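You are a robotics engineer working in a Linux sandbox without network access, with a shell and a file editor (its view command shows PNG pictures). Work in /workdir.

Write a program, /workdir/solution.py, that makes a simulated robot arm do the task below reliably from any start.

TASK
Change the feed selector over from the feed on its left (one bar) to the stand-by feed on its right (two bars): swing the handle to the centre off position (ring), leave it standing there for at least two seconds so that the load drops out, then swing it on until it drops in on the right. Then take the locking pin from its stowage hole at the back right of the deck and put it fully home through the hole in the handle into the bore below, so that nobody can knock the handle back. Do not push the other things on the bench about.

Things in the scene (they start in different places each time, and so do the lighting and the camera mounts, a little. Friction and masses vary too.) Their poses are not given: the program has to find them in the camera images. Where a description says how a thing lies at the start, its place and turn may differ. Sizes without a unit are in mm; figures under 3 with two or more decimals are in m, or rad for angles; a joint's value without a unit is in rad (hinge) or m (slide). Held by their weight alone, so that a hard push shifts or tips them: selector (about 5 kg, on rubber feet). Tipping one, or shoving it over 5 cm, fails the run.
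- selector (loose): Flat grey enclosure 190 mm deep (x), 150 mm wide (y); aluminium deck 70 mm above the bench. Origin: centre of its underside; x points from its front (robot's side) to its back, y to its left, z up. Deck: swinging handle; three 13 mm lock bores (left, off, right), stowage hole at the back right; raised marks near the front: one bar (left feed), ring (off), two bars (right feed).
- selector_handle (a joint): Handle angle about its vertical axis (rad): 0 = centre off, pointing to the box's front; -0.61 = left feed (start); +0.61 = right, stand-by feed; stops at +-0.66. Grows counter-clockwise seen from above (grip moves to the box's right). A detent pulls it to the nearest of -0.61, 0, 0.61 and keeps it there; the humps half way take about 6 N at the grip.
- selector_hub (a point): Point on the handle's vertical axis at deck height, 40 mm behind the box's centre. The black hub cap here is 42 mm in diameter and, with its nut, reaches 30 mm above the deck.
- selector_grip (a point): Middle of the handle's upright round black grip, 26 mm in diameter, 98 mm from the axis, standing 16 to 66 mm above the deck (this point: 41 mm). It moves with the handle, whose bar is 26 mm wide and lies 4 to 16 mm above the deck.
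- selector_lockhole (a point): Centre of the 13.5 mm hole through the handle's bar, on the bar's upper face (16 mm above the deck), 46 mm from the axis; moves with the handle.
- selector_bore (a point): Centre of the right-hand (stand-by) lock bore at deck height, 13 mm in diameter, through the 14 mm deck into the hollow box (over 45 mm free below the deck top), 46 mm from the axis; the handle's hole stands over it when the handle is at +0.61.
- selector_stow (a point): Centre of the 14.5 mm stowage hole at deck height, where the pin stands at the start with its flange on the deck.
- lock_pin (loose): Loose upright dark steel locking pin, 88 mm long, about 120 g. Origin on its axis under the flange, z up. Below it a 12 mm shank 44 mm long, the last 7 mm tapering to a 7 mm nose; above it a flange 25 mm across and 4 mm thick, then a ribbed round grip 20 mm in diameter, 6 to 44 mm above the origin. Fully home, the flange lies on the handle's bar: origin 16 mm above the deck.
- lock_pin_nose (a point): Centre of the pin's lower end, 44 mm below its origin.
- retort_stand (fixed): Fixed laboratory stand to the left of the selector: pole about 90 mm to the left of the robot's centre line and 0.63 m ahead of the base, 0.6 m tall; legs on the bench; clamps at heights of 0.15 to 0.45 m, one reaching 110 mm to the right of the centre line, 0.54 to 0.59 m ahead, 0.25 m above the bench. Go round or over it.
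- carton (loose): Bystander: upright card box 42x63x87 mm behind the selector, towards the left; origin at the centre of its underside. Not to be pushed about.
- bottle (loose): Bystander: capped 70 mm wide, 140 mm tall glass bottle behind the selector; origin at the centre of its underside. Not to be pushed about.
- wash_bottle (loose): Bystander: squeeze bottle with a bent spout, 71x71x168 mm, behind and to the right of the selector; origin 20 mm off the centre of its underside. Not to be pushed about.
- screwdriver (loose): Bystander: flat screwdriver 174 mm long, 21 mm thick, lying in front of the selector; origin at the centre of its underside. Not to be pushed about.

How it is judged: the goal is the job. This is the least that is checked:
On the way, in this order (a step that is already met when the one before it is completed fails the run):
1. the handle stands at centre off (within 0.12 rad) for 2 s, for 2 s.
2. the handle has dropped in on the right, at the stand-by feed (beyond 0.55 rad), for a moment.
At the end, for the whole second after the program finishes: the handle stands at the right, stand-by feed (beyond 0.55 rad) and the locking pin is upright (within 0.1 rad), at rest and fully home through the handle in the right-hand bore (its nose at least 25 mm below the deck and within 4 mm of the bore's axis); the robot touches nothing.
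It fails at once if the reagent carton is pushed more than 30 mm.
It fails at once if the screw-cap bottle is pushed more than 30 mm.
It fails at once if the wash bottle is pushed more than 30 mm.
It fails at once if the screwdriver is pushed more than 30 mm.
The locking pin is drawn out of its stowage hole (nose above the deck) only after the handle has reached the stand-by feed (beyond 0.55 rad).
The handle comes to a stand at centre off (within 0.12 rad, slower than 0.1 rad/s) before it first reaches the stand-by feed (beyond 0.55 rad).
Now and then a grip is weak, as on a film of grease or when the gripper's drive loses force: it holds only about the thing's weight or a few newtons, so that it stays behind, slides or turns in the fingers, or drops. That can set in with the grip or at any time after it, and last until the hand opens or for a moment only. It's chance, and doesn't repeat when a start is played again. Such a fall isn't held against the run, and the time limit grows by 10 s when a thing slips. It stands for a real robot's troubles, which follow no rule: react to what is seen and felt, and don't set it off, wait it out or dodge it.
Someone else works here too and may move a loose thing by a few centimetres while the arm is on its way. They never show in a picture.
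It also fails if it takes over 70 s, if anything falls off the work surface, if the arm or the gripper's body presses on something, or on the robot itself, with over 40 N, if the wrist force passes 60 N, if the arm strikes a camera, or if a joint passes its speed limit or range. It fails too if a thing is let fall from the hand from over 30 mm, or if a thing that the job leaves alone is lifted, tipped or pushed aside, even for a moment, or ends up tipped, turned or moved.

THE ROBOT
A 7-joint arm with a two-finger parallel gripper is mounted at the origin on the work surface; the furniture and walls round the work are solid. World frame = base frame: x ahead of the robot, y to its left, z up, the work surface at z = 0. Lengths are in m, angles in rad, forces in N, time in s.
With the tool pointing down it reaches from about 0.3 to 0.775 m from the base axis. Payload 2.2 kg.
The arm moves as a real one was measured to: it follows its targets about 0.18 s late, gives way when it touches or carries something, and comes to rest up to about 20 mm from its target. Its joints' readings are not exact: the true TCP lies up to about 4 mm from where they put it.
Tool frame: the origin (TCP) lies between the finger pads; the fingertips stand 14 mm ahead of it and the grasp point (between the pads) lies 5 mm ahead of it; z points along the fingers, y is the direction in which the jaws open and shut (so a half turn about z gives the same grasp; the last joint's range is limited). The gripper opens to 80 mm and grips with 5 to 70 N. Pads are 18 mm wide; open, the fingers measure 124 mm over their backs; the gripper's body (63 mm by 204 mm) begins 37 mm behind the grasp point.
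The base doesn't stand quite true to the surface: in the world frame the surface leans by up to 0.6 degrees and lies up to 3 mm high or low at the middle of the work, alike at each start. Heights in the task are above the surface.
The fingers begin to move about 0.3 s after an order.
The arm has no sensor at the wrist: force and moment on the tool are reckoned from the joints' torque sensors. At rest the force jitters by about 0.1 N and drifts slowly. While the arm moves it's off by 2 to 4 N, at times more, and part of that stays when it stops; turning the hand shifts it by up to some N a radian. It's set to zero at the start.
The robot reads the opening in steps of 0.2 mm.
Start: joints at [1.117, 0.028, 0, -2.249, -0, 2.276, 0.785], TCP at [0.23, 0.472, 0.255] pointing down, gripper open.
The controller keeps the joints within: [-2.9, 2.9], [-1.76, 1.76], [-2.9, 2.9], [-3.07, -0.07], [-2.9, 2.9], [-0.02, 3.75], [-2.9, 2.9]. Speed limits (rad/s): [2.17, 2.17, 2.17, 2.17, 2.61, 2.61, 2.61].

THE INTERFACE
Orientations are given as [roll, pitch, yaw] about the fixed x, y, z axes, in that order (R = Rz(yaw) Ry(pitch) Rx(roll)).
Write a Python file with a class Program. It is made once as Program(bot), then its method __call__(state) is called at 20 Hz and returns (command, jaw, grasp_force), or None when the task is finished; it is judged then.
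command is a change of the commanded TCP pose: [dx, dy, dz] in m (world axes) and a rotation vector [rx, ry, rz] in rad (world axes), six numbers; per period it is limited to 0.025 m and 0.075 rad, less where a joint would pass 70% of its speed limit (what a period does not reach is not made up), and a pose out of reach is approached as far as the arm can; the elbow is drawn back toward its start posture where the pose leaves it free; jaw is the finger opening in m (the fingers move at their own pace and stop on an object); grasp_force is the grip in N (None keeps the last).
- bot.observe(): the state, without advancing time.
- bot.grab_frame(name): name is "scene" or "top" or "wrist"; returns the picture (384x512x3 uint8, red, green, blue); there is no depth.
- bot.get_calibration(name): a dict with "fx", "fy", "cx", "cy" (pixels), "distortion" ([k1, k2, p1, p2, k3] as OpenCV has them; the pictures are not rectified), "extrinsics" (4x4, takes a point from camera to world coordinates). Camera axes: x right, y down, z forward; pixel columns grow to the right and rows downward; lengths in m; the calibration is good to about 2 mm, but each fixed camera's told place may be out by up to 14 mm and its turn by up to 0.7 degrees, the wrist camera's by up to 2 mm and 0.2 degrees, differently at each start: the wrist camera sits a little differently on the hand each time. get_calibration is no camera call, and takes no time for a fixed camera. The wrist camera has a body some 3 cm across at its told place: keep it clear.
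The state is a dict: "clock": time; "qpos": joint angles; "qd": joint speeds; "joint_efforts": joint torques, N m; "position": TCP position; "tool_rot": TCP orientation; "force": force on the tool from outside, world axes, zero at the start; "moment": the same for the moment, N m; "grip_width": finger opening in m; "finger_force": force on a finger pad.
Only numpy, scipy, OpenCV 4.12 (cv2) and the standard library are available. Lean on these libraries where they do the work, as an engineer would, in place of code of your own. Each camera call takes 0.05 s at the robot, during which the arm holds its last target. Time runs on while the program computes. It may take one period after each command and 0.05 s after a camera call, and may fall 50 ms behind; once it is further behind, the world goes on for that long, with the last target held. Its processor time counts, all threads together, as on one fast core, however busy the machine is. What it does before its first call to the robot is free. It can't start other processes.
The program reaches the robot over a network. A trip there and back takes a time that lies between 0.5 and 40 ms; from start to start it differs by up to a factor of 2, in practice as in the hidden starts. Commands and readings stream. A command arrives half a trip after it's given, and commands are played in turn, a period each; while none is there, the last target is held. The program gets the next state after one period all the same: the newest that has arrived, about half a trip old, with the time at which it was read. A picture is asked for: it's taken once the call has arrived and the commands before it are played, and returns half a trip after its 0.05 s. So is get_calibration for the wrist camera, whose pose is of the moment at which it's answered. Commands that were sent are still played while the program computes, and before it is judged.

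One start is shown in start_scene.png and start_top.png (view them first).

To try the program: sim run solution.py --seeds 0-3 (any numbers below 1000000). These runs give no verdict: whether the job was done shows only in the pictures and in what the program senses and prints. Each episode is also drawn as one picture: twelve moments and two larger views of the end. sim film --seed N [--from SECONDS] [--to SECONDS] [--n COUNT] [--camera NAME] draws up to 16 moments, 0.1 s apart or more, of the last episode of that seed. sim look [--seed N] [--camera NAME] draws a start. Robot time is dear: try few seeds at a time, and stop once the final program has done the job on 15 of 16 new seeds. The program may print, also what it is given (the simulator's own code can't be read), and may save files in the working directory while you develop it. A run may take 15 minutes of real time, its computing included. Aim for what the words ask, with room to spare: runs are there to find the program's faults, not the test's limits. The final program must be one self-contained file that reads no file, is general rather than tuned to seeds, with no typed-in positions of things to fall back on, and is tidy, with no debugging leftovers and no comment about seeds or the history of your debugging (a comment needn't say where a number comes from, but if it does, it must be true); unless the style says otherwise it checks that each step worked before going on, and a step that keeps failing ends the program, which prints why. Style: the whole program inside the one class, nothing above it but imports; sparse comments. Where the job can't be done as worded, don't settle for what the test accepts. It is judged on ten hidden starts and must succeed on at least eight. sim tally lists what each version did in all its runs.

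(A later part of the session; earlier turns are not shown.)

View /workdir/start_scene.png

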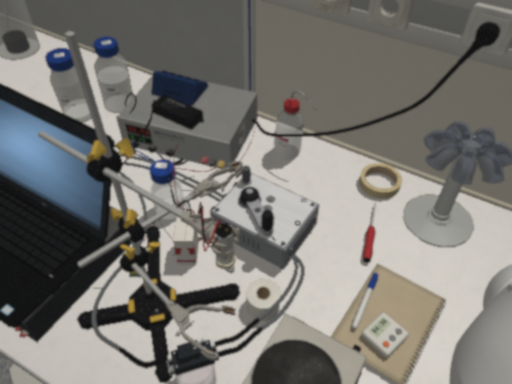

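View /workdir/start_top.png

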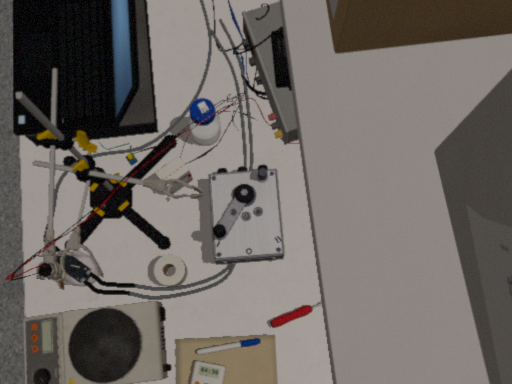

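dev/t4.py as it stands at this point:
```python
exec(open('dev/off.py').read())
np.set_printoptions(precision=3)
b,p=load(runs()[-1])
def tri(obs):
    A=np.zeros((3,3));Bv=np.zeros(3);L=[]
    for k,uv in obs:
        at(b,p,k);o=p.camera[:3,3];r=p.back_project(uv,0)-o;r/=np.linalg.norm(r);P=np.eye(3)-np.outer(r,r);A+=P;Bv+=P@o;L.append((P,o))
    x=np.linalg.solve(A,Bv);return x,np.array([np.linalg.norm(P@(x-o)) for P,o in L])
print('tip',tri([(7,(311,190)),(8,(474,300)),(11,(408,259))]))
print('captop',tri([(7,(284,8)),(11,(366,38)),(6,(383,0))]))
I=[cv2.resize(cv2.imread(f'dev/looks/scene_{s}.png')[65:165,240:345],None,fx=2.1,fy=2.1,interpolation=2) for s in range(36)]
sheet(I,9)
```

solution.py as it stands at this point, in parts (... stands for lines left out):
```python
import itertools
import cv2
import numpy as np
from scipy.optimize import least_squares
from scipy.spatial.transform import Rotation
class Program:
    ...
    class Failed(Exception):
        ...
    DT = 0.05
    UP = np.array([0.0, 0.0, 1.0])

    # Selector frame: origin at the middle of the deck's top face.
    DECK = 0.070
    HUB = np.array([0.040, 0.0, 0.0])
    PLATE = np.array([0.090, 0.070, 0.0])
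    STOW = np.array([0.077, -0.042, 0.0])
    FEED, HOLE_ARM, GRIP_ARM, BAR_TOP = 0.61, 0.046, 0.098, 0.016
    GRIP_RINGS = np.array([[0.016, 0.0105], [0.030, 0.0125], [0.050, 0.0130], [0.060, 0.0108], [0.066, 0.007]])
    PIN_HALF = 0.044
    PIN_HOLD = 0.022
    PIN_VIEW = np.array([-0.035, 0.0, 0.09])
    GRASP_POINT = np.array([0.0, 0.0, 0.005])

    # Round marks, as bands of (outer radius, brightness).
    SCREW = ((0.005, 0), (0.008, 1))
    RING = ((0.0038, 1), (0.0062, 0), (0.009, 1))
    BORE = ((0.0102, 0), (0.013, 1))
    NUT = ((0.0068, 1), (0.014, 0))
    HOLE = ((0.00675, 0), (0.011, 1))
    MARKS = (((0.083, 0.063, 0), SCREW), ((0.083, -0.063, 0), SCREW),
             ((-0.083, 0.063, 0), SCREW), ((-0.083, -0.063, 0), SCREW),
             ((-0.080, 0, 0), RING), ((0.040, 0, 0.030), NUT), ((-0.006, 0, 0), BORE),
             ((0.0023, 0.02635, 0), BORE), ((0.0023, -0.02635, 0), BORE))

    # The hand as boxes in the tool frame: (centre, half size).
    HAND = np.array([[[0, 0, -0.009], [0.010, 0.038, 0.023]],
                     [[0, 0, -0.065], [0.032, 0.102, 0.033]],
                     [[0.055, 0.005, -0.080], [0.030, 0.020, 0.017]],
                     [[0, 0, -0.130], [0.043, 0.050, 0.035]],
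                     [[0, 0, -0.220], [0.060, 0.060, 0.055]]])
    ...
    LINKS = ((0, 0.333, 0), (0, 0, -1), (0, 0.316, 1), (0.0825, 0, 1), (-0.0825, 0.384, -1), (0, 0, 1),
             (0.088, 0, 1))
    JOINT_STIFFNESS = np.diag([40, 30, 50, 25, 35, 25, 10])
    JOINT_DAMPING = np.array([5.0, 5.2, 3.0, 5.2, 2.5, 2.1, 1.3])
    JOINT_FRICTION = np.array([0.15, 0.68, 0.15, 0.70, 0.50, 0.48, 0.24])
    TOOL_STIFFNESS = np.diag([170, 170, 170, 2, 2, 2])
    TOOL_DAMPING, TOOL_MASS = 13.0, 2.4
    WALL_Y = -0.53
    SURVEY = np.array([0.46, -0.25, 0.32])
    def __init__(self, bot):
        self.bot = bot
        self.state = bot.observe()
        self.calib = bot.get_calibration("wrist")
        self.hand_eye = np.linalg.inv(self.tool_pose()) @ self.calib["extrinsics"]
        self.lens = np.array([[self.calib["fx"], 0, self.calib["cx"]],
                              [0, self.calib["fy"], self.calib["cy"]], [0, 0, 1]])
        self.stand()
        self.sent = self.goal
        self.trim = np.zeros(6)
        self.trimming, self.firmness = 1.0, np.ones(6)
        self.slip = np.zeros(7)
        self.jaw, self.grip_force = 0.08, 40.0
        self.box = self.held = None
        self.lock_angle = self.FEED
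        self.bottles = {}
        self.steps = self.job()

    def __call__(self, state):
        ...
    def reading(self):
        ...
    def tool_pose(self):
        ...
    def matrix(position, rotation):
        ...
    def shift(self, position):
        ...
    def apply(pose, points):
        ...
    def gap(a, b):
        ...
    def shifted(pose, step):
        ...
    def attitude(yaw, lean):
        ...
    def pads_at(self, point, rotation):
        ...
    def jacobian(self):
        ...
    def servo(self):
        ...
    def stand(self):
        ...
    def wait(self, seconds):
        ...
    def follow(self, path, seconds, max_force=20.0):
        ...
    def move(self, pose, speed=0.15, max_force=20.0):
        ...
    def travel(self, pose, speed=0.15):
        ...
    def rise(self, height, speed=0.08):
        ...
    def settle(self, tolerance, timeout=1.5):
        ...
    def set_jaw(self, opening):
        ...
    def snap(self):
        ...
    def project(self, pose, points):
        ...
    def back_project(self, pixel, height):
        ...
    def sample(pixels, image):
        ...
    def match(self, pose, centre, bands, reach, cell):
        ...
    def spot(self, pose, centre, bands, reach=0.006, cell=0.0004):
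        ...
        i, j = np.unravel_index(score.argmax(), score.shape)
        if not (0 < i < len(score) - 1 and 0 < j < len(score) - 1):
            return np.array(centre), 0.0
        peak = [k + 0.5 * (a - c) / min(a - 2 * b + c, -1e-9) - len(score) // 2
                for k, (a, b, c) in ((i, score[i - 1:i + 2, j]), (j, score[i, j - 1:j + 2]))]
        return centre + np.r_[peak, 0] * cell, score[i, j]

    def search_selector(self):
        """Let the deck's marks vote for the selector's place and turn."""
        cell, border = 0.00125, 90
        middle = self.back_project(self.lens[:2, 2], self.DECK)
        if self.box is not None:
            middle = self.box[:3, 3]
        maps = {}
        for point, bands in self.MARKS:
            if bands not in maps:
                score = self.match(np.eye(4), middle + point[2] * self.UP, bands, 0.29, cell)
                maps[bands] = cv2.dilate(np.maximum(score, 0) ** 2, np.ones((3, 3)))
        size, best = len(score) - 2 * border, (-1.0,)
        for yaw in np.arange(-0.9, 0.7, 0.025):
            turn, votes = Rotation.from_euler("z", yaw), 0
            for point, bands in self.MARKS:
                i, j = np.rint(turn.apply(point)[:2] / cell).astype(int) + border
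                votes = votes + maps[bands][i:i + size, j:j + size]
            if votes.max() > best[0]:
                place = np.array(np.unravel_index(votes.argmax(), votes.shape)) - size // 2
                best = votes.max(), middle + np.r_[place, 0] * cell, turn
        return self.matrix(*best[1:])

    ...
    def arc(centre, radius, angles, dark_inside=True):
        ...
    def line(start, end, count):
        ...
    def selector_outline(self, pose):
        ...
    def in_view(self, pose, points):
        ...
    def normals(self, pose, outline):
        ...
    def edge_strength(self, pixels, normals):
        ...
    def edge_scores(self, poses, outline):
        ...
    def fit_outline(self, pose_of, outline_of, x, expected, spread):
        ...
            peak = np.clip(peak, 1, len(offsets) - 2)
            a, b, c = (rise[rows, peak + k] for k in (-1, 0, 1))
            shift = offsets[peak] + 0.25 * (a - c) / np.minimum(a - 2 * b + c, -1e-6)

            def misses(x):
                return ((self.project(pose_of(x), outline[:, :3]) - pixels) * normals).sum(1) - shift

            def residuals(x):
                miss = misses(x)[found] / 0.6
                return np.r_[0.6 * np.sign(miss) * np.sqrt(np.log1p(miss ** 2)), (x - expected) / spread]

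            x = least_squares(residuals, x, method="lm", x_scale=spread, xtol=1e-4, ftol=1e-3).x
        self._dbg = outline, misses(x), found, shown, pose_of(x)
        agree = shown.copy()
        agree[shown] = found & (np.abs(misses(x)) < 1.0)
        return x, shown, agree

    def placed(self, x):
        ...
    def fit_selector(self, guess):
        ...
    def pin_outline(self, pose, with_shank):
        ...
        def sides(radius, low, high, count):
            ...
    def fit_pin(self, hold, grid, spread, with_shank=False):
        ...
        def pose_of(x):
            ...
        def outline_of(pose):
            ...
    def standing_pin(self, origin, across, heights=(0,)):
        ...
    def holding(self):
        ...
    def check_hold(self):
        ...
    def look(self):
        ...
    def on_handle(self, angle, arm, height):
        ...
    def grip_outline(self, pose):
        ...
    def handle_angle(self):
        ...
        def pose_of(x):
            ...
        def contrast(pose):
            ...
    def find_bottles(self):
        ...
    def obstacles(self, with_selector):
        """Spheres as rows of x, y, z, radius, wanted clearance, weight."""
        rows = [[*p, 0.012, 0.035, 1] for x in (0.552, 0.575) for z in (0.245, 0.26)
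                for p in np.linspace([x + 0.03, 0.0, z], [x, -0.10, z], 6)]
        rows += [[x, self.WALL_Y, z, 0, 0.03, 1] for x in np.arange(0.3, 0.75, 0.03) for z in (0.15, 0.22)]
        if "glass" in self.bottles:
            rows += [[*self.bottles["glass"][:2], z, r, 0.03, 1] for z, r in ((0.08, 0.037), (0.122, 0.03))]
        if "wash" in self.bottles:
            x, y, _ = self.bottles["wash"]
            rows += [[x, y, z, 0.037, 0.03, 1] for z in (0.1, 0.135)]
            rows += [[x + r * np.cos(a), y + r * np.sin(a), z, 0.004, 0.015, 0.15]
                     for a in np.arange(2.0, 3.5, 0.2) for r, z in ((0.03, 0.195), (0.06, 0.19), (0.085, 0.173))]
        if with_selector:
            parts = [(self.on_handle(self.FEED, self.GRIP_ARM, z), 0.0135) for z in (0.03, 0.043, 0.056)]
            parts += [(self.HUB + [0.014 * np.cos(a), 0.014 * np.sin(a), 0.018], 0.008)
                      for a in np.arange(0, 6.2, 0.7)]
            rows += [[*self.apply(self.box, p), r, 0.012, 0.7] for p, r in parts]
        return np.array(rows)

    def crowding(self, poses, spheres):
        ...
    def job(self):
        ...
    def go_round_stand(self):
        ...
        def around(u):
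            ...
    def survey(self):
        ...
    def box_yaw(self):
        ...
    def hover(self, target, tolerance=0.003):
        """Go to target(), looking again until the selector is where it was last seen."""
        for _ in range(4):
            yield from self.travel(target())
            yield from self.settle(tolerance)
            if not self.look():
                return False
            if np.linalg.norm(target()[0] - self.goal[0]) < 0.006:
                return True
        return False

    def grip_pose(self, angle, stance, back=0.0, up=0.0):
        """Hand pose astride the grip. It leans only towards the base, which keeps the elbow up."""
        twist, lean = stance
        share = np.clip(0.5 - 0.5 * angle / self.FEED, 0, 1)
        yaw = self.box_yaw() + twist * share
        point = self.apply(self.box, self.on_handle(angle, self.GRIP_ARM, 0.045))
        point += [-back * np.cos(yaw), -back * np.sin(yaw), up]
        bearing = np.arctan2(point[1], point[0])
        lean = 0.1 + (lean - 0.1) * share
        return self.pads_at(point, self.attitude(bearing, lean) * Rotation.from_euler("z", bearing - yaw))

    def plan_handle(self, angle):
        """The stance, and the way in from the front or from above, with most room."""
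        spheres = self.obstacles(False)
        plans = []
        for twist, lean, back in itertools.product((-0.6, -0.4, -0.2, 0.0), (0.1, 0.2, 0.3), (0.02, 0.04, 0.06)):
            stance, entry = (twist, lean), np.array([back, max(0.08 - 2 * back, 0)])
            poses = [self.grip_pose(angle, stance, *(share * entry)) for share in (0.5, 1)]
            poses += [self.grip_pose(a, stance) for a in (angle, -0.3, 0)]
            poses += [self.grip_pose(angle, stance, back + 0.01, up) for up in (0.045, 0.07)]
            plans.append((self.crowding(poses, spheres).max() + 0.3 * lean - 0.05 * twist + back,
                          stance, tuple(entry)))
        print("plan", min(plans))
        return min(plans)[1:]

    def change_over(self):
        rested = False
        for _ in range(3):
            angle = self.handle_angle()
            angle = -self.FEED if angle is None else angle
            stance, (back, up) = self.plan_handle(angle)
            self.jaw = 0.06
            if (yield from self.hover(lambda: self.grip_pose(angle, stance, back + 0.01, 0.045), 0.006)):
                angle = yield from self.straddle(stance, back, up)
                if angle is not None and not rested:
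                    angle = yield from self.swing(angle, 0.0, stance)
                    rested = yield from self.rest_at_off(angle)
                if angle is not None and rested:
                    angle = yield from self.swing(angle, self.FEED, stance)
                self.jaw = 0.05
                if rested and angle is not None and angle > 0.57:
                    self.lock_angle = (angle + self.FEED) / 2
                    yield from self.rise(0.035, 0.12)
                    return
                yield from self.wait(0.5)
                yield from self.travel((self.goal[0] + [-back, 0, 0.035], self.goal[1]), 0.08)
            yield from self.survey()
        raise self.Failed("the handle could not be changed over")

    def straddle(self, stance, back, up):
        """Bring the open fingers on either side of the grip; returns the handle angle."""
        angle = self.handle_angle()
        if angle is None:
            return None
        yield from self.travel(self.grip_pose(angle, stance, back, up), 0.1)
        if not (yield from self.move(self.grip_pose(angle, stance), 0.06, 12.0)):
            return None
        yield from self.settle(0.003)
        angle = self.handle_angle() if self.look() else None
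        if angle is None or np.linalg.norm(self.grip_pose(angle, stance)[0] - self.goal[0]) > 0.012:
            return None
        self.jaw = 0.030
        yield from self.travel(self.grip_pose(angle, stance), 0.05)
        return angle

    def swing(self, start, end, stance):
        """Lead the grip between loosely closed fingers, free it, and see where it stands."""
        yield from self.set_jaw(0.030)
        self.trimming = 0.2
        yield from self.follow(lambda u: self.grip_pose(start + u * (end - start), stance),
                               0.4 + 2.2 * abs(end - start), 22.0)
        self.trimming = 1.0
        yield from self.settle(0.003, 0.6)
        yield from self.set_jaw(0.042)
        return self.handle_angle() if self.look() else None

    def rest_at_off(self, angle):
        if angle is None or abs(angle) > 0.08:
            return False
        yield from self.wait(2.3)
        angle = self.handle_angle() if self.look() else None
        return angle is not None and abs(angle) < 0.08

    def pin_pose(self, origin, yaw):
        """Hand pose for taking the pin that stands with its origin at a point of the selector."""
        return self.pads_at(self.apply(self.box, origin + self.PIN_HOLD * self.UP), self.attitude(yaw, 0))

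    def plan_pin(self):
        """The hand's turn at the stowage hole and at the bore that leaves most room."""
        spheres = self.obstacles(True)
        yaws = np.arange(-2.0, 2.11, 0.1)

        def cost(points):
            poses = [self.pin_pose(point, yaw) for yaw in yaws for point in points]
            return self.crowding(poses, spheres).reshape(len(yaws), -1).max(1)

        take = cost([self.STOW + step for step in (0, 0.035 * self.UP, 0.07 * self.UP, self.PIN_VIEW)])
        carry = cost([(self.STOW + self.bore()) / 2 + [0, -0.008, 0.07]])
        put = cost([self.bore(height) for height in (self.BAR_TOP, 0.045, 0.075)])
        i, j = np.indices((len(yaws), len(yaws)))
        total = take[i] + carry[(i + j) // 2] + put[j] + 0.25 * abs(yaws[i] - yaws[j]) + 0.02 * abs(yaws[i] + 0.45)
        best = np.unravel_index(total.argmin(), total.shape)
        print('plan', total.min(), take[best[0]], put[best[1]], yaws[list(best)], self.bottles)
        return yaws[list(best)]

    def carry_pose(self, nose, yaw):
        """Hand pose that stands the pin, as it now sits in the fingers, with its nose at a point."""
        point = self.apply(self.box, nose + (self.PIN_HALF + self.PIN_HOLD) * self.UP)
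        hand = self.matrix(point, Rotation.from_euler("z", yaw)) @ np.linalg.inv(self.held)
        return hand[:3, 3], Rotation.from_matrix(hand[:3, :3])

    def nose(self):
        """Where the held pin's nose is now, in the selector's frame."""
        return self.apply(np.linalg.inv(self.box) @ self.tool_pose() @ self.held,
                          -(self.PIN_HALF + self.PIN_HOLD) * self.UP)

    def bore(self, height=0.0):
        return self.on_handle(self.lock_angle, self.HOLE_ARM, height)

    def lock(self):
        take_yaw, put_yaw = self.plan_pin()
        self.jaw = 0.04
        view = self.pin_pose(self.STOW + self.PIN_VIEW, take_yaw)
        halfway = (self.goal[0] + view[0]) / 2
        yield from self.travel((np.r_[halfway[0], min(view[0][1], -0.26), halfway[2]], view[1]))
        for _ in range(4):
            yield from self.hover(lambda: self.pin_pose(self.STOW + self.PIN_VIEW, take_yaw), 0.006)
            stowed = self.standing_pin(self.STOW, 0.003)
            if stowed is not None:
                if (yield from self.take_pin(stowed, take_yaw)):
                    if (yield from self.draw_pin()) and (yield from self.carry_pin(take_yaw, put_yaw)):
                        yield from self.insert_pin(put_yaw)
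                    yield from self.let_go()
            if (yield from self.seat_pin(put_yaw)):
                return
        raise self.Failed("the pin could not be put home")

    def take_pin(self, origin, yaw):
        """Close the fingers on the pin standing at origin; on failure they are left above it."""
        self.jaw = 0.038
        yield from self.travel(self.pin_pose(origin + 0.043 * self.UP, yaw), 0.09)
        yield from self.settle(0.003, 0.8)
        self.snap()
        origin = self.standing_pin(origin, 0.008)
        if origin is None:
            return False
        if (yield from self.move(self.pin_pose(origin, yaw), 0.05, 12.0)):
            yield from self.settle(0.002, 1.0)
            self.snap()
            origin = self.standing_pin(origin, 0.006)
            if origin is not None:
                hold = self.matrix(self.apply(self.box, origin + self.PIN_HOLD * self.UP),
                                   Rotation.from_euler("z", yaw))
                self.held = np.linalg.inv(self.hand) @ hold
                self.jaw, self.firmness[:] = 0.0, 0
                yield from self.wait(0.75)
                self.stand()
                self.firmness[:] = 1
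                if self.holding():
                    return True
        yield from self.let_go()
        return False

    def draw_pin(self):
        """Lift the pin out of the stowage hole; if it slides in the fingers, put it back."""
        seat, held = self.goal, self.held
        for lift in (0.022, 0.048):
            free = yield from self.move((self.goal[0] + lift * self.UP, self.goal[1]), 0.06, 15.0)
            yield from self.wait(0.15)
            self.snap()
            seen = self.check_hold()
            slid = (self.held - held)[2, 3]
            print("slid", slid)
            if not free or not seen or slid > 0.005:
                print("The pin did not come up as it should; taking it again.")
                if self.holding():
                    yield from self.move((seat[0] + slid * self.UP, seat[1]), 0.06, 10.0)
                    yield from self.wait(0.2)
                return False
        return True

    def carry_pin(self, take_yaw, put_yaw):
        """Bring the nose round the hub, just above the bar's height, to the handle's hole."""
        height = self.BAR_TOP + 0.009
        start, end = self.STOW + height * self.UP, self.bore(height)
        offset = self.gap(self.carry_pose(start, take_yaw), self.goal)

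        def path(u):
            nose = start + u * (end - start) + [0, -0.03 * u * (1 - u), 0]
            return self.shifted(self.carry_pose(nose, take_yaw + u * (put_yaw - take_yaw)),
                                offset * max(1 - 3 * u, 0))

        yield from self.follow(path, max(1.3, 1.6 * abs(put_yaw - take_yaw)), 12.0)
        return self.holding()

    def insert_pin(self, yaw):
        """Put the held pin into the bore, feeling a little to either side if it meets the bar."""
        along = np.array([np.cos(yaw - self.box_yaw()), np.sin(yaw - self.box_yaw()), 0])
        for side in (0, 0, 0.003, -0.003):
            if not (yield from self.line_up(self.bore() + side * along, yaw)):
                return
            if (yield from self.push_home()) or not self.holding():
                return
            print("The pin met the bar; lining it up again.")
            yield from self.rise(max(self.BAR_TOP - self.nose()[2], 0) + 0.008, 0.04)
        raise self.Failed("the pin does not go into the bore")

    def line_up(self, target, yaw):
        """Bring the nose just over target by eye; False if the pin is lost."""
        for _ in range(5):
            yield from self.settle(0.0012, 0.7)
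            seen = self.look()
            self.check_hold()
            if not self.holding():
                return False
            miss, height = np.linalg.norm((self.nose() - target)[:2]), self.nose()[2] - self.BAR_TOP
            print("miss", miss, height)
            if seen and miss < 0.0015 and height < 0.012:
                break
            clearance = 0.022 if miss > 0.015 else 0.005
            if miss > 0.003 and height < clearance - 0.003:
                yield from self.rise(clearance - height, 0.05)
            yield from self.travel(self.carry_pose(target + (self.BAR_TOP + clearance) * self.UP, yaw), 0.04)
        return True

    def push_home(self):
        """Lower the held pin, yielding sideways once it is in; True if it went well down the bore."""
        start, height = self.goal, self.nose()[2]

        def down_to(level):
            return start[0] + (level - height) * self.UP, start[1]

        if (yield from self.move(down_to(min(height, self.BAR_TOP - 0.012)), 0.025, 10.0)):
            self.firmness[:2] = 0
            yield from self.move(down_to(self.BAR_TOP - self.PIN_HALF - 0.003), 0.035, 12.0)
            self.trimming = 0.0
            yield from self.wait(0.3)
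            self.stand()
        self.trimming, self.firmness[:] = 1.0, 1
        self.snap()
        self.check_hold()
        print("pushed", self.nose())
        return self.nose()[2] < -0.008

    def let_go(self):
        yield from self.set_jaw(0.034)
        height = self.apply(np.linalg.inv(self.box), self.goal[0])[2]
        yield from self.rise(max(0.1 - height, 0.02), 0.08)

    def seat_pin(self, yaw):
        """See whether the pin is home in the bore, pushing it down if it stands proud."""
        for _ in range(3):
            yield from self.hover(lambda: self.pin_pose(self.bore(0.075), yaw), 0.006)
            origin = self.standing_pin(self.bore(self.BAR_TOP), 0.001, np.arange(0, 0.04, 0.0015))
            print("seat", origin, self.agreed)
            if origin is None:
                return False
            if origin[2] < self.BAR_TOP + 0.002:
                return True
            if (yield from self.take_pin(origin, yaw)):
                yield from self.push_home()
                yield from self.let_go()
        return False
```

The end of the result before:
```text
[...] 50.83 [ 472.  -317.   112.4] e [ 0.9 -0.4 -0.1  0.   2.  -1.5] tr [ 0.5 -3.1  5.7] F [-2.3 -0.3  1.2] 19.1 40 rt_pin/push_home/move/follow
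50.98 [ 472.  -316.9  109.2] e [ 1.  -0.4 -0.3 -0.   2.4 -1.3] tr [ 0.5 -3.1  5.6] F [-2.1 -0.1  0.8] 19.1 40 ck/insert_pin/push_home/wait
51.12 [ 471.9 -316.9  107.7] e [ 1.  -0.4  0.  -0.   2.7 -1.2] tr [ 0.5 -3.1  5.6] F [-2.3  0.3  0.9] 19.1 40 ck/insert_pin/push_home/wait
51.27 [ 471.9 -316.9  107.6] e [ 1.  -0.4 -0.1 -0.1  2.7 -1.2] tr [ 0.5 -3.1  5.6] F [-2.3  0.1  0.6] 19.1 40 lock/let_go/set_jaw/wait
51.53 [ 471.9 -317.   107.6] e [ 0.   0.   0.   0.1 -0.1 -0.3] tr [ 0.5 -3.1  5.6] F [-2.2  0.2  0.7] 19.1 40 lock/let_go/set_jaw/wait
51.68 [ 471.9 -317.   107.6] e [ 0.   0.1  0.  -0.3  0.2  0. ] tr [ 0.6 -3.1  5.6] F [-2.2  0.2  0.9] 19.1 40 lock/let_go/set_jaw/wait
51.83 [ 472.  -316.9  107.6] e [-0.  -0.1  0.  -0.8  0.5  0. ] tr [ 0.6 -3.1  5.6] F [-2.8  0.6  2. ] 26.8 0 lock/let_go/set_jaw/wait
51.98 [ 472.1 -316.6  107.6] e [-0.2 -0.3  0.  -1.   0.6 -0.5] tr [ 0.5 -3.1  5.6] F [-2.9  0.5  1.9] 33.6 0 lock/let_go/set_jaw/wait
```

```bash
cd /workdir && cp solution.py dev/v17.py && python3 - <<'E'
s=open('solution.py').read()
def rep(a,b,n=1):
    global s
    assert s.count(a)>=1,a
    s=s.replace(a,b)
def cut(a,b,new=''):
    global s
    i=s.index(a);j=s.index(b,i) if b else len(s)
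    s=s[:i]+new+s[j:]
rep("np.array([[0.016, 0.0105], [0.030, 0.0125], [0.050, 0.0130], [0.060, 0.0108], [0.066, 0.007]])","np.array([[16, 10.1], [30, 12.7], [50, 12.7], [60, 10.6], [66, 6.6]]) / 1000")
rep("    HOLE = ((0.00675, 0), (0.011, 1))\n","")
cut("    def spot(","    def search_selector")
rep("""            def residuals(x):
                miss = misses(x)[found] / 0.6
                return np.r_[0.6 * np.sign(miss) * np.sqrt(np.log1p(miss ** 2)), (x - expected) / spread]

            x = least_squares(residuals, x, method="lm", x_scale=spread, xtol=1e-4, ftol=1e-3).x
""","""            def residuals(step):
                miss = misses(x + step * spread)[found] / 0.6
                return np.r_[0.6 * np.sign(miss) * np.sqrt(np.log1p(miss ** 2)), (x - expected) / spread + step]

            x = x + spread * least_squares(residuals, 0 * x, method="lm", xtol=1e-3, ftol=1e-3).x
""")
rep("        self.lock_angle = self.FEED\n","")
rep("                    self.lock_angle = (angle + self.FEED) / 2\n","")
rep("self.on_handle(self.lock_angle,","self.on_handle(self.FEED,")
rep("    PIN_HALF = 0.044\n","    WAYPOINT = np.array([0.024, -0.045, 0.0])\n    PIN_HALF = 0.044\n")
rep("""        take = cost([self.STOW + step for step in (0, 0.035 * self.UP, 0.07 * self.UP, self.PIN_VIEW)])
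        carry = cost([(self.STOW + self.bore()) / 2 + [0, -0.008, 0.07]])
        put = cost([self.bore(height) for height in (self.BAR_TOP, 0.045, 0.075)])
""","""        take = cost([self.STOW + step for step in (0, 0.03 * self.UP, 0.055 * self.UP, self.PIN_VIEW)])
        carry = cost([(self.STOW + self.WAYPOINT) / 2 + 0.055 * self.UP])
        put = cost([self.bore(height) for height in (self.BAR_TOP, 0.045, 0.075)]
                   + [self.WAYPOINT + height * self.UP for height in (0.055, 0.07)])
""")
cut("    def nose(self):","    def bore(",'''    def nose_in_hand(self):
        return self.apply(self.held, -(self.PIN_HALF + self.PIN_HOLD) * self.UP)

    def nose(self):
        """Where the held pin's nose is now, in the selector's frame."""
        return self.apply(np.linalg.inv(self.box) @ self.tool_pose(), self.nose_in_hand())

''')
cut("        for _ in range(4):\n            yield from self.hover(lambda: self.pin_pose(self.STOW","    def insert_pin",'''        for _ in range(4):
            yield from self.hover(lambda: self.pin_pose(self.STOW + self.PIN_VIEW, take_yaw), 0.006)
            stowed, pushed = self.standing_pin(self.STOW, 0.003), False
            if stowed is not None:
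                if not (yield from self.take_pin(stowed, take_yaw)):
                    continue
                drawn = yield from self.draw_pin()
                if drawn and (yield from self.carry_pin(put_yaw)):
                    pushed = yield from self.insert_pin(put_yaw)
                yield from self.let_go()
                if not drawn:
                    continue
            if (yield from self.seat_pin(put_yaw, pushed)):
                return
        raise self.Failed("the pin could not be put home" if stowed is not None else
                          "the pin stands neither in its stowage hole nor fully home in the bore")

    def take_pin(self, origin, yaw):
        """Close the fingers on the pin standing at origin; on failure they are left above it."""
        self.jaw = 0.038
        yield from self.travel(self.pin_pose(origin + 0.043 * self.UP, yaw), 0.09)
        yield from self.settle(0.003, 0.8)
        self.snap()
        origin = self.standing_pin(origin, 0.008)
        if origin is None:
            return False
        if (yield from self.move(self.pin_pose(origin, yaw), 0.05, 12.0)):
            yield from self.settle(0.002, 1.0)
            self.snap()
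            origin = self.standing_pin(origin, 0.006)
            if origin is not None and (yield from self.grasp(origin, yaw)):
                return True
        yield from self.let_go()
        return False

    def grasp(self, origin, yaw):
        hold = self.matrix(self.apply(self.box, origin + self.PIN_HOLD * self.UP), Rotation.from_euler("z", yaw))
        self.held = np.linalg.inv(self.tool_pose()) @ hold
        self.jaw, self.firmness[:] = 0.0, 0
        yield from self.wait(0.75)
        self.stand()
        self.firmness[:] = 1
        return self.holding()

    def draw_pin(self):
        """Lift the pin out of the stowage hole; if it slides in the fingers, put it back."""
        seat, held = self.goal, self.held
        for lift in (0.016, 0.038):
            free = yield from self.move((self.goal[0] + lift * self.UP, self.goal[1]), 0.06, 15.0)
            yield from self.wait(0.15)
            self.snap()
            seen = self.check_hold()
            slid = (self.held - held)[2, 3]
            if not free or not seen or slid > 0.005:
                print("The pin did not come up as it should; taking it again.")
                if self.holding():
                    yield from self.move((seat[0] + slid * self.UP, seat[1]), 0.06, 10.0)
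                    yield from self.wait(0.2)
                return False
        return True

    def slipped(self):
        """Take a picture; True, with the hold updated, if the pin has slid or turned in the fingers."""
        held, nose = self.held, self.nose_in_hand()
        self.snap()
        if self.check_hold() and np.linalg.norm(self.nose_in_hand() - nose) > 0.006:
            return True
        self.held = held
        return not self.holding()

    def carry(self, pose):
        """Move with an eye on the held pin; stop and return False if it slips."""
        for tick, _ in enumerate(itertools.chain(self.move(pose, 0.05, 12.0), self.wait(0.15))):
            yield
            if tick % 5 == 4 and self.slipped():
                self.stand()
                return False
        return True

    def carry_pin(self, yaw):
        """Bring the nose low over the deck, up beside the bar and across to the handle's hole."""
        high = self.BAR_TOP + 0.009
        for _ in range(3):
            if ((yield from self.carry(self.carry_pose(self.WAYPOINT + 0.01 * self.UP, yaw)))
                    and (yield from self.carry(self.carry_pose(self.WAYPOINT + high * self.UP, yaw)))):
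                yield from self.move(self.carry_pose(self.bore(high), yaw), 0.06, 12.0)
                return self.holding()
            if not (yield from self.regrip()):
                return False
        raise self.Failed("the pin keeps slipping in the fingers")

    def regrip(self):
        """Stand the slipped pin upright on the deck, grip it afresh and lift it clear."""
        print("The pin slipped in the fingers; gripping it afresh.")
        yaw = self.goal[1].as_euler("xyz")[2]
        for _ in range(3):
            yield from self.settle(0.002, 0.5)
            self.look()
            if not self.check_hold():
                return False
            nose = self.nose() * [1, 1, 0]
            upright = self.carry_pose(nose - 0.001 * self.UP, yaw)
            if np.linalg.norm(self.gap(self.reading(), upright)[:3]) < 0.0025:
                break
            yield from self.move(upright, 0.04, 6.0)
        origin = nose + self.PIN_HALF * self.UP
        self.jaw = 0.024
        yield from self.wait(0.3)
        yield from self.move(self.pin_pose(origin, yaw), 0.08, 8.0)
        if not (yield from self.grasp(origin, yaw)):
            return False
        self.snap()
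        self.check_hold()
        yield from self.rise(0.01)
        return True

''')
cut("    def insert_pin","    def line_up",'''    def insert_pin(self, yaw):
        """Put the held pin into the bore, feeling to either side if it meets the bar; True if pushed right home."""
        along = np.array([np.cos(yaw - self.box_yaw()), np.sin(yaw - self.box_yaw()), 0])
        for side in (0, 0, 0.003, -0.003):
            if not (yield from self.line_up(self.bore() + side * along, yaw)):
                return False
            depth = yield from self.push_home()
            if depth > 0.008 or not self.holding():
                return self.holding() and depth > self.HOME_DEPTH
            print("The pin met the bar; lining it up again.")
            yield from self.rise(max(self.BAR_TOP + depth, 0) + 0.008, 0.04)
        raise self.Failed("the pin does not go into the bore")

''')
rep("    PIN_HOLD = 0.022\n","    PIN_HOLD = 0.022\n    HOME_DEPTH = 0.026\n")
rep("once it is in; True if it went well down the bore.","once it is in; returns its nose's depth below the deck.")
rep("return self.nose()[2] < -0.008","return -self.nose()[2]")
cut("    def seat_pin",None,'''    def seat_pin(self, yaw, pushed):
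        """See whether the pin is home in the bore, pushing it down if it stands proud."""
        for _ in range(3):
            yield from self.hover(lambda: self.pin_pose(self.bore(0.075), yaw), 0.006)
            origin = self.standing_pin(self.bore(self.BAR_TOP), 0.001, np.arange(0, 0.04, 0.0015))
            print("seat", origin, self.agreed)
            if origin is None:
                return False
            # Seen from above, height is good to a few mm only; a push that went right down counts for more.
            if origin[2] < self.BAR_TOP + (0.007 if pushed else 0.001):
                return True
            if (yield from self.take_pin(origin, yaw)):
                yield from self.push_home()
                pushed = self.holding()
                yield from self.let_go()
        return False
''')
open('solution.py','w').write(s)
E
cat > dev/t4.py <<'E'
exec(open('dev/off.py').read())
for f in runs()[-8:]:
    b,p=load(f);print(f)
    for k,fr in enumerate(b.fr):
        if fr.get('ok') and k:
            at(b,p,k);p.box=fr['box'];t=time.time();r=p.fit_selector(p.box);t=time.time()-t
            print('  box',k,p.agreed,None if r is None else (r-fr['box'])[:3,3]*1e3,'%.0f'%(t*1e3),end='')
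            if k<7: print(' angle %.3f'%p.handle_angle(),end='')
            if abs(fr['st']['grip_width']-.034)<.001: 
                o=p.standing_pin(p.bore(p.BAR_TOP),.001,np.arange(0,.04,.0015));print(' seat',o if o is None else o*1e3,end='')
            print()
        if fr['held'] is not None and fr['st']['grip_width']<.021:
            at(b,p,k);p.held=fr['held'];n=p.nose_in_hand();t=time.time();r=p.check_hold();print('    hold',k,r,p.agreed,(p.nose_in_hand()-n)*1e3,'%.0f'%((time.time()-t)*1e3))
E
python3 dev/t4.py
```

```text
dev/runs/2154078.pkl
  box 1 (128, 157) [0.   0.   0.01] 55 angle -0.615
  box 2 (83, 130) [-0. -0.  0.] 50 angle -0.617
  box 3 (76, 109) [-0.01 -0.   -0.01] 50 angle -0.007
  box 4 (84, 109) [-0. -0.  0.] 49 angle -0.006
  box 5 (72, 117) [-0.03  0.01  0.08] 52 angle 0.609
  box 6 (163, 195) [-0.    0.    0.02] 50 angle 0.608
  box 7 (169, 222) [-0.   -0.   -0.01] 50
  box 9 (149, 201) [ 0. -0. -0.] 51
  box 10 (171, 222) [0.01 0.   0.01] 49
  box 12 (150, 199) [-0.   -0.    0.01] 50
  box 13 (174, 222) [-0. -0.  0.] 52
  box 15 (149, 198) [0. 0. 0.] 51
  box 16 (170, 222) [-0. -0.  0.] 49
  box 18 (148, 198) [-0.  0. -0.] 48
dev/runs/2155181.pkl
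  box 1 (133, 163) [0. 0. 0.] 52 angle -0.615
  box 2 (88, 132) [0.01 0.01 0.01] 49 angle -0.616
  box 3 (73, 109) [ 0.    0.01 -0.  ] 47 angle -0.003
  box 4 (81, 109) [-0. -0. -0.] 48 angle -0.004
  box 5 (77, 117) [-0.    0.01 -0.01] 48 angle 0.610
  box 6 (164, 196) [-0.   -0.01 -0.06] 52 angle 0.609
  box 7 (166, 222) [-0.   -0.    0.02] 54
    hold 10 True (18, 44, 10, 10) [-0.35 -1.68  0.26] 8
    hold 11 True (31, 47, 12, 12) [-0.88 -0.3   0.61] 7
  box 12 (159, 194) [-0.    0.    0.02] 51
    hold 12 True (38, 46, 11, 11) [-0.27  0.08  0.28] 7
    hold 13 True (23, 47, 12, 12) [-0.28 -0.13  0.23] 8
  box 14 (168, 201) [-0.    0.    0.01] 53 seat [  2.59 -27.05  14.06]
dev/runs/2155658.pkl
  box 1 (160, 186) [-0.    0.   -0.01] 52 angle -0.614
  box 2 (104, 141) [ 0. -0. -0.] 48 angle -0.612
  box 3 (85, 121) [-0.    0.01  0.03] 50 angle 0.002
  box 4 (87, 121) [-0.01  0.01  0.01] 49 angle 0.002
  box 5 (75, 118) [-0.   -0.   -0.02] 49 angle 0.616
  box 6 (172, 204) [-0.   -0.01  0.01] 49 angle 0.616
  box 7 (154, 193) [ 0.01  0.   -0.01] 49
    hold 10 True (17, 45, 10, 10) [-0.51 -1.45  0.26] 9
    hold 11 True (34, 44, 10, 10) [-0.54 -0.2   0.23] 8
  box 12 (161, 188) [ 0. -0.  0.] 50
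    hold 12 True (33, 45, 11, 11) [ 0.17 -0.   -0.09] 6
  box 13 (149, 181) [0.   0.   0.01] 51
    hold 13 True (30, 44, 10, 10) [ 0.07  0.14 -0.11] 7
    hold 14 True (19, 45, 11, 11) [-0.   -0.08  0.05] 8
  box 15 (165, 196) [0.   0.   0.01] 49 seat [  2.34 -26.46  13.27]
dev/runs/2155974.pkl
  box 1 (132, 160) [-0.01 -0.   -0.01] 54 angle -0.612
  box 2 (104, 148) [ 0.01 -0.01 -0.02] 48 angle -0.612
  box 3 (77, 113) [-0.01 -0.01 -0.  ] 48 angle -0.003
  box 4 (79, 113) [-0.    0.01  0.01] 48 angle -0.004
  box 5 (81, 118) [-0.07  0.17 -0.04] 52 angle 0.608
  box 6 (176, 204) [ 0.    0.   -0.03] 49 angle 0.607
  box 7 (144, 185) [-0.01  0.02  0.1 ] 52
    hold 10 True (30, 46, 12, 12) [-1.1  -1.53  0.38] 9
    hold 11 True (30, 46, 12, 12) [ 0.69  0.09 -0.12] 8
  box 12 (148, 176) [ 0.  0. -0.] 53
    hold 12 True (42, 48, 14, 14) [-0.21 -0.02  0.07] 8
  box 13 (141, 168) [0.   0.   0.01] 51
    hold 13 True (41, 48, 14, 14) [ 0.26  0.01 -0.07] 7
    hold 14 True (28, 47, 13, 13) [-0.15  0.08 -0.02] 6
  box 15 (176, 200) [ 0. -0.  0.] 50 seat [  1.85 -26.73  14.14]
dev/runs/2155657.pkl
  box 1 (136, 167) [-0. -0. -0.] 51 angle -0.609
  box 2 (89, 130) [ 0.01 -0.   -0.03] 49 angle -0.610
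  box 3 (76, 109) [ 0.    0.   -0.01] 50 angle 0.000
  box 4 (75, 109) [ 0.01 -0.01 -0.01] 52 angle 0.002
  box 5 (78, 118) [ 0.02  0.03 -0.09] 53 angle 0.614
  box 6 (151, 192) [-0.   -0.   -0.06] 52 angle 0.610
  box 7 (128, 171) [-0.    0.01 -0.01] 52
    hold 10 True (25, 44, 11, 11) [ 0.1  -0.24  0.33] 8
    hold 11 True (29, 44, 11, 11) [ 0.22  0.04 -0.08] 8
  box 12 (106, 142) [-0.    0.   -0.01] 53
    hold 12 True (34, 46, 11, 11) [ 0.81  0.15 -0.22] 8
    hold 13 True (26, 46, 11, 11) [-0.36  0.04  0.11] 7
  box 14 (145, 185) [0.   0.   0.01] 48 seat [  1.71 -27.81  20.78]
    hold 17 True (23, 44, 10, 11) [-0.38  1.15  0.58] 8
  box 18 (147, 182) [-0.   -0.   -0.01] 49 seat [  2.01 -27.48  18.86]
    hold 21 True (26, 46, 12, 12) [-0.57  1.41  0.94] 9
  box 22 (148, 184) [ 0.  0. -0.] 51 seat [  1.91 -27.73  19.66]
    hold 25 True (22, 44, 10, 11) [-0.47 -0.52 -0.05] 8
  box 26 (117, 155) [ 0. -0. -0.] 51 seat [  2.52 -26.16  15.37]
  box 27 (150, 184) [-0.  0. -0.] 51 seat [  2.15 -27.19  18.37]
    hold 30 True (23, 44, 10, 11) [-0.37  0.15  0.51] 8
dev/runs/2156060.pkl
  box 1 (137, 164) [0. 0. 0.] 45 angle -0.611
  box 2 (96, 132) [0.01 0.   0.  ] 49 angle -0.610
  box 3 (74, 109) [ 0. -0. -0.] 49 angle -0.002
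  box 4 (77, 109) [ 0.  0. -0.] 46 angle -0.002
  box 5 (75, 117) [-0.03 -0.01  0.04] 48 angle 0.610
  box 6 (167, 196) [-0.    0.    0.03] 43 angle 0.607
  box 7 (127, 167) [ 0.   -0.    0.01] 47
    hold 10 True (32, 44, 11, 11) [-0.07 -0.22  0.28] 9
    hold 11 True (29, 44, 11, 11) [-0.    0.04  0.04] 8
  box 12 (91, 131) [-0.   -0.   -0.01] 46
    hold 12 True (34, 44, 11, 11) [ 0.31 -0.06  0.04] 7
    hold 13 True (25, 44, 11, 11) [-0.34  0.13  0.1 ] 7
  box 14 (130, 173) [ 0.01 -0.01  0.01] 47 seat [  3.06 -25.4   13.64]
dev/runs/2156021.pkl
  box 1 (133, 164) [ 0.   -0.01 -0.02] 47 angle -0.610
  box 2 (79, 129) [-0. -0.  0.] 48 angle -0.611
  box 3 (75, 109) [-0.    0.   -0.02] 48 angle -0.003
  box 4 (73, 109) [ 0. -0.  0.] 48 angle -0.001
  box 5 (72, 118) [-0.02  0.02  0.02] 47 angle 0.613
  box 6 (165, 191) [ 0. -0. -0.] 49 angle 0.609
  box 7 (160, 194) [-0.    0.    0.02] 47
    hold 10 True (31, 46, 12, 12) [-1.4  -3.38  0.59] 9
    hold 11 True (36, 45, 11, 11) [0.28 0.61 0.1 ] 11
  box 12 (168, 195) [ 0.   -0.    0.01] 44
    hold 12 True (35, 45, 11, 11) [ 0.03  0.16 -0.09] 7
  box 13 (165, 189) [-0.    0.    0.01] 44
    hold 13 True (30, 46, 12, 12) [ 0.11 -0.03 -0.08] 7
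  box 14 (164, 191) [0.   0.   0.01] 44
    hold 14 True (34, 46, 12, 12) [-0.11  0.08  0.27] 7
    hold 15 True (23, 44, 11, 11) [-0.04  0.18 -0.19] 8
  box 16 (178, 205) [-0. -0.  0.] 47 seat [  2.2  -26.52  13.31]
dev/runs/2156344.pkl
  box 1 (140, 165) [0. 0. 0.] 51 angle -0.615
  box 2 (86, 129) [-0.02 -0.02  0.02] 49 angle -0.615
  box 3 (74, 112) [ 0.01  0.   -0.  ] 48 angle 0.006
  box 4 (76, 109) [-0. -0.  0.] 49 angle 0.006
  box 5 (79, 118) [-0.01  0.03 -0.02] 48 angle 0.622
  box 6 (162, 196) [ 0.01 -0.    0.01] 48 angle 0.613
  box 7 (156, 192) [ 0. -0.  0.] 49
    hold 10 True (51, 66, 15, 15) [-2.74 -0.82 23.29] 57
  box 11 (142, 195) [ 0.   -0.   -0.01] 48 seat None
  box 12 (154, 193) [ 0.  0. -0.] 48 seat None
    hold 15 True (21, 47, 11, 12) [-0.75 -1.12  0.07] 9
    hold 16 True (37, 47, 12, 12) [-0.52 -0.06  0.35] 8
  box 17 (158, 191) [ 0.  0. -0.] 52
    hold 17 True (39, 47, 12, 12) [-0.13 -0.03  0.01] 8
  box 18 (151, 187) [ 0.    0.   -0.01] 50
    hold 18 True (39, 47, 12, 12) [ 0.05  0.01 -0.06] 8
    hold 19 True (25, 46, 11, 11) [-0.01  0.12 -0.04] 7
  box 20 (166, 196) [-0.  0. -0.] 48 seat [  1.67 -26.66  12.98]
```

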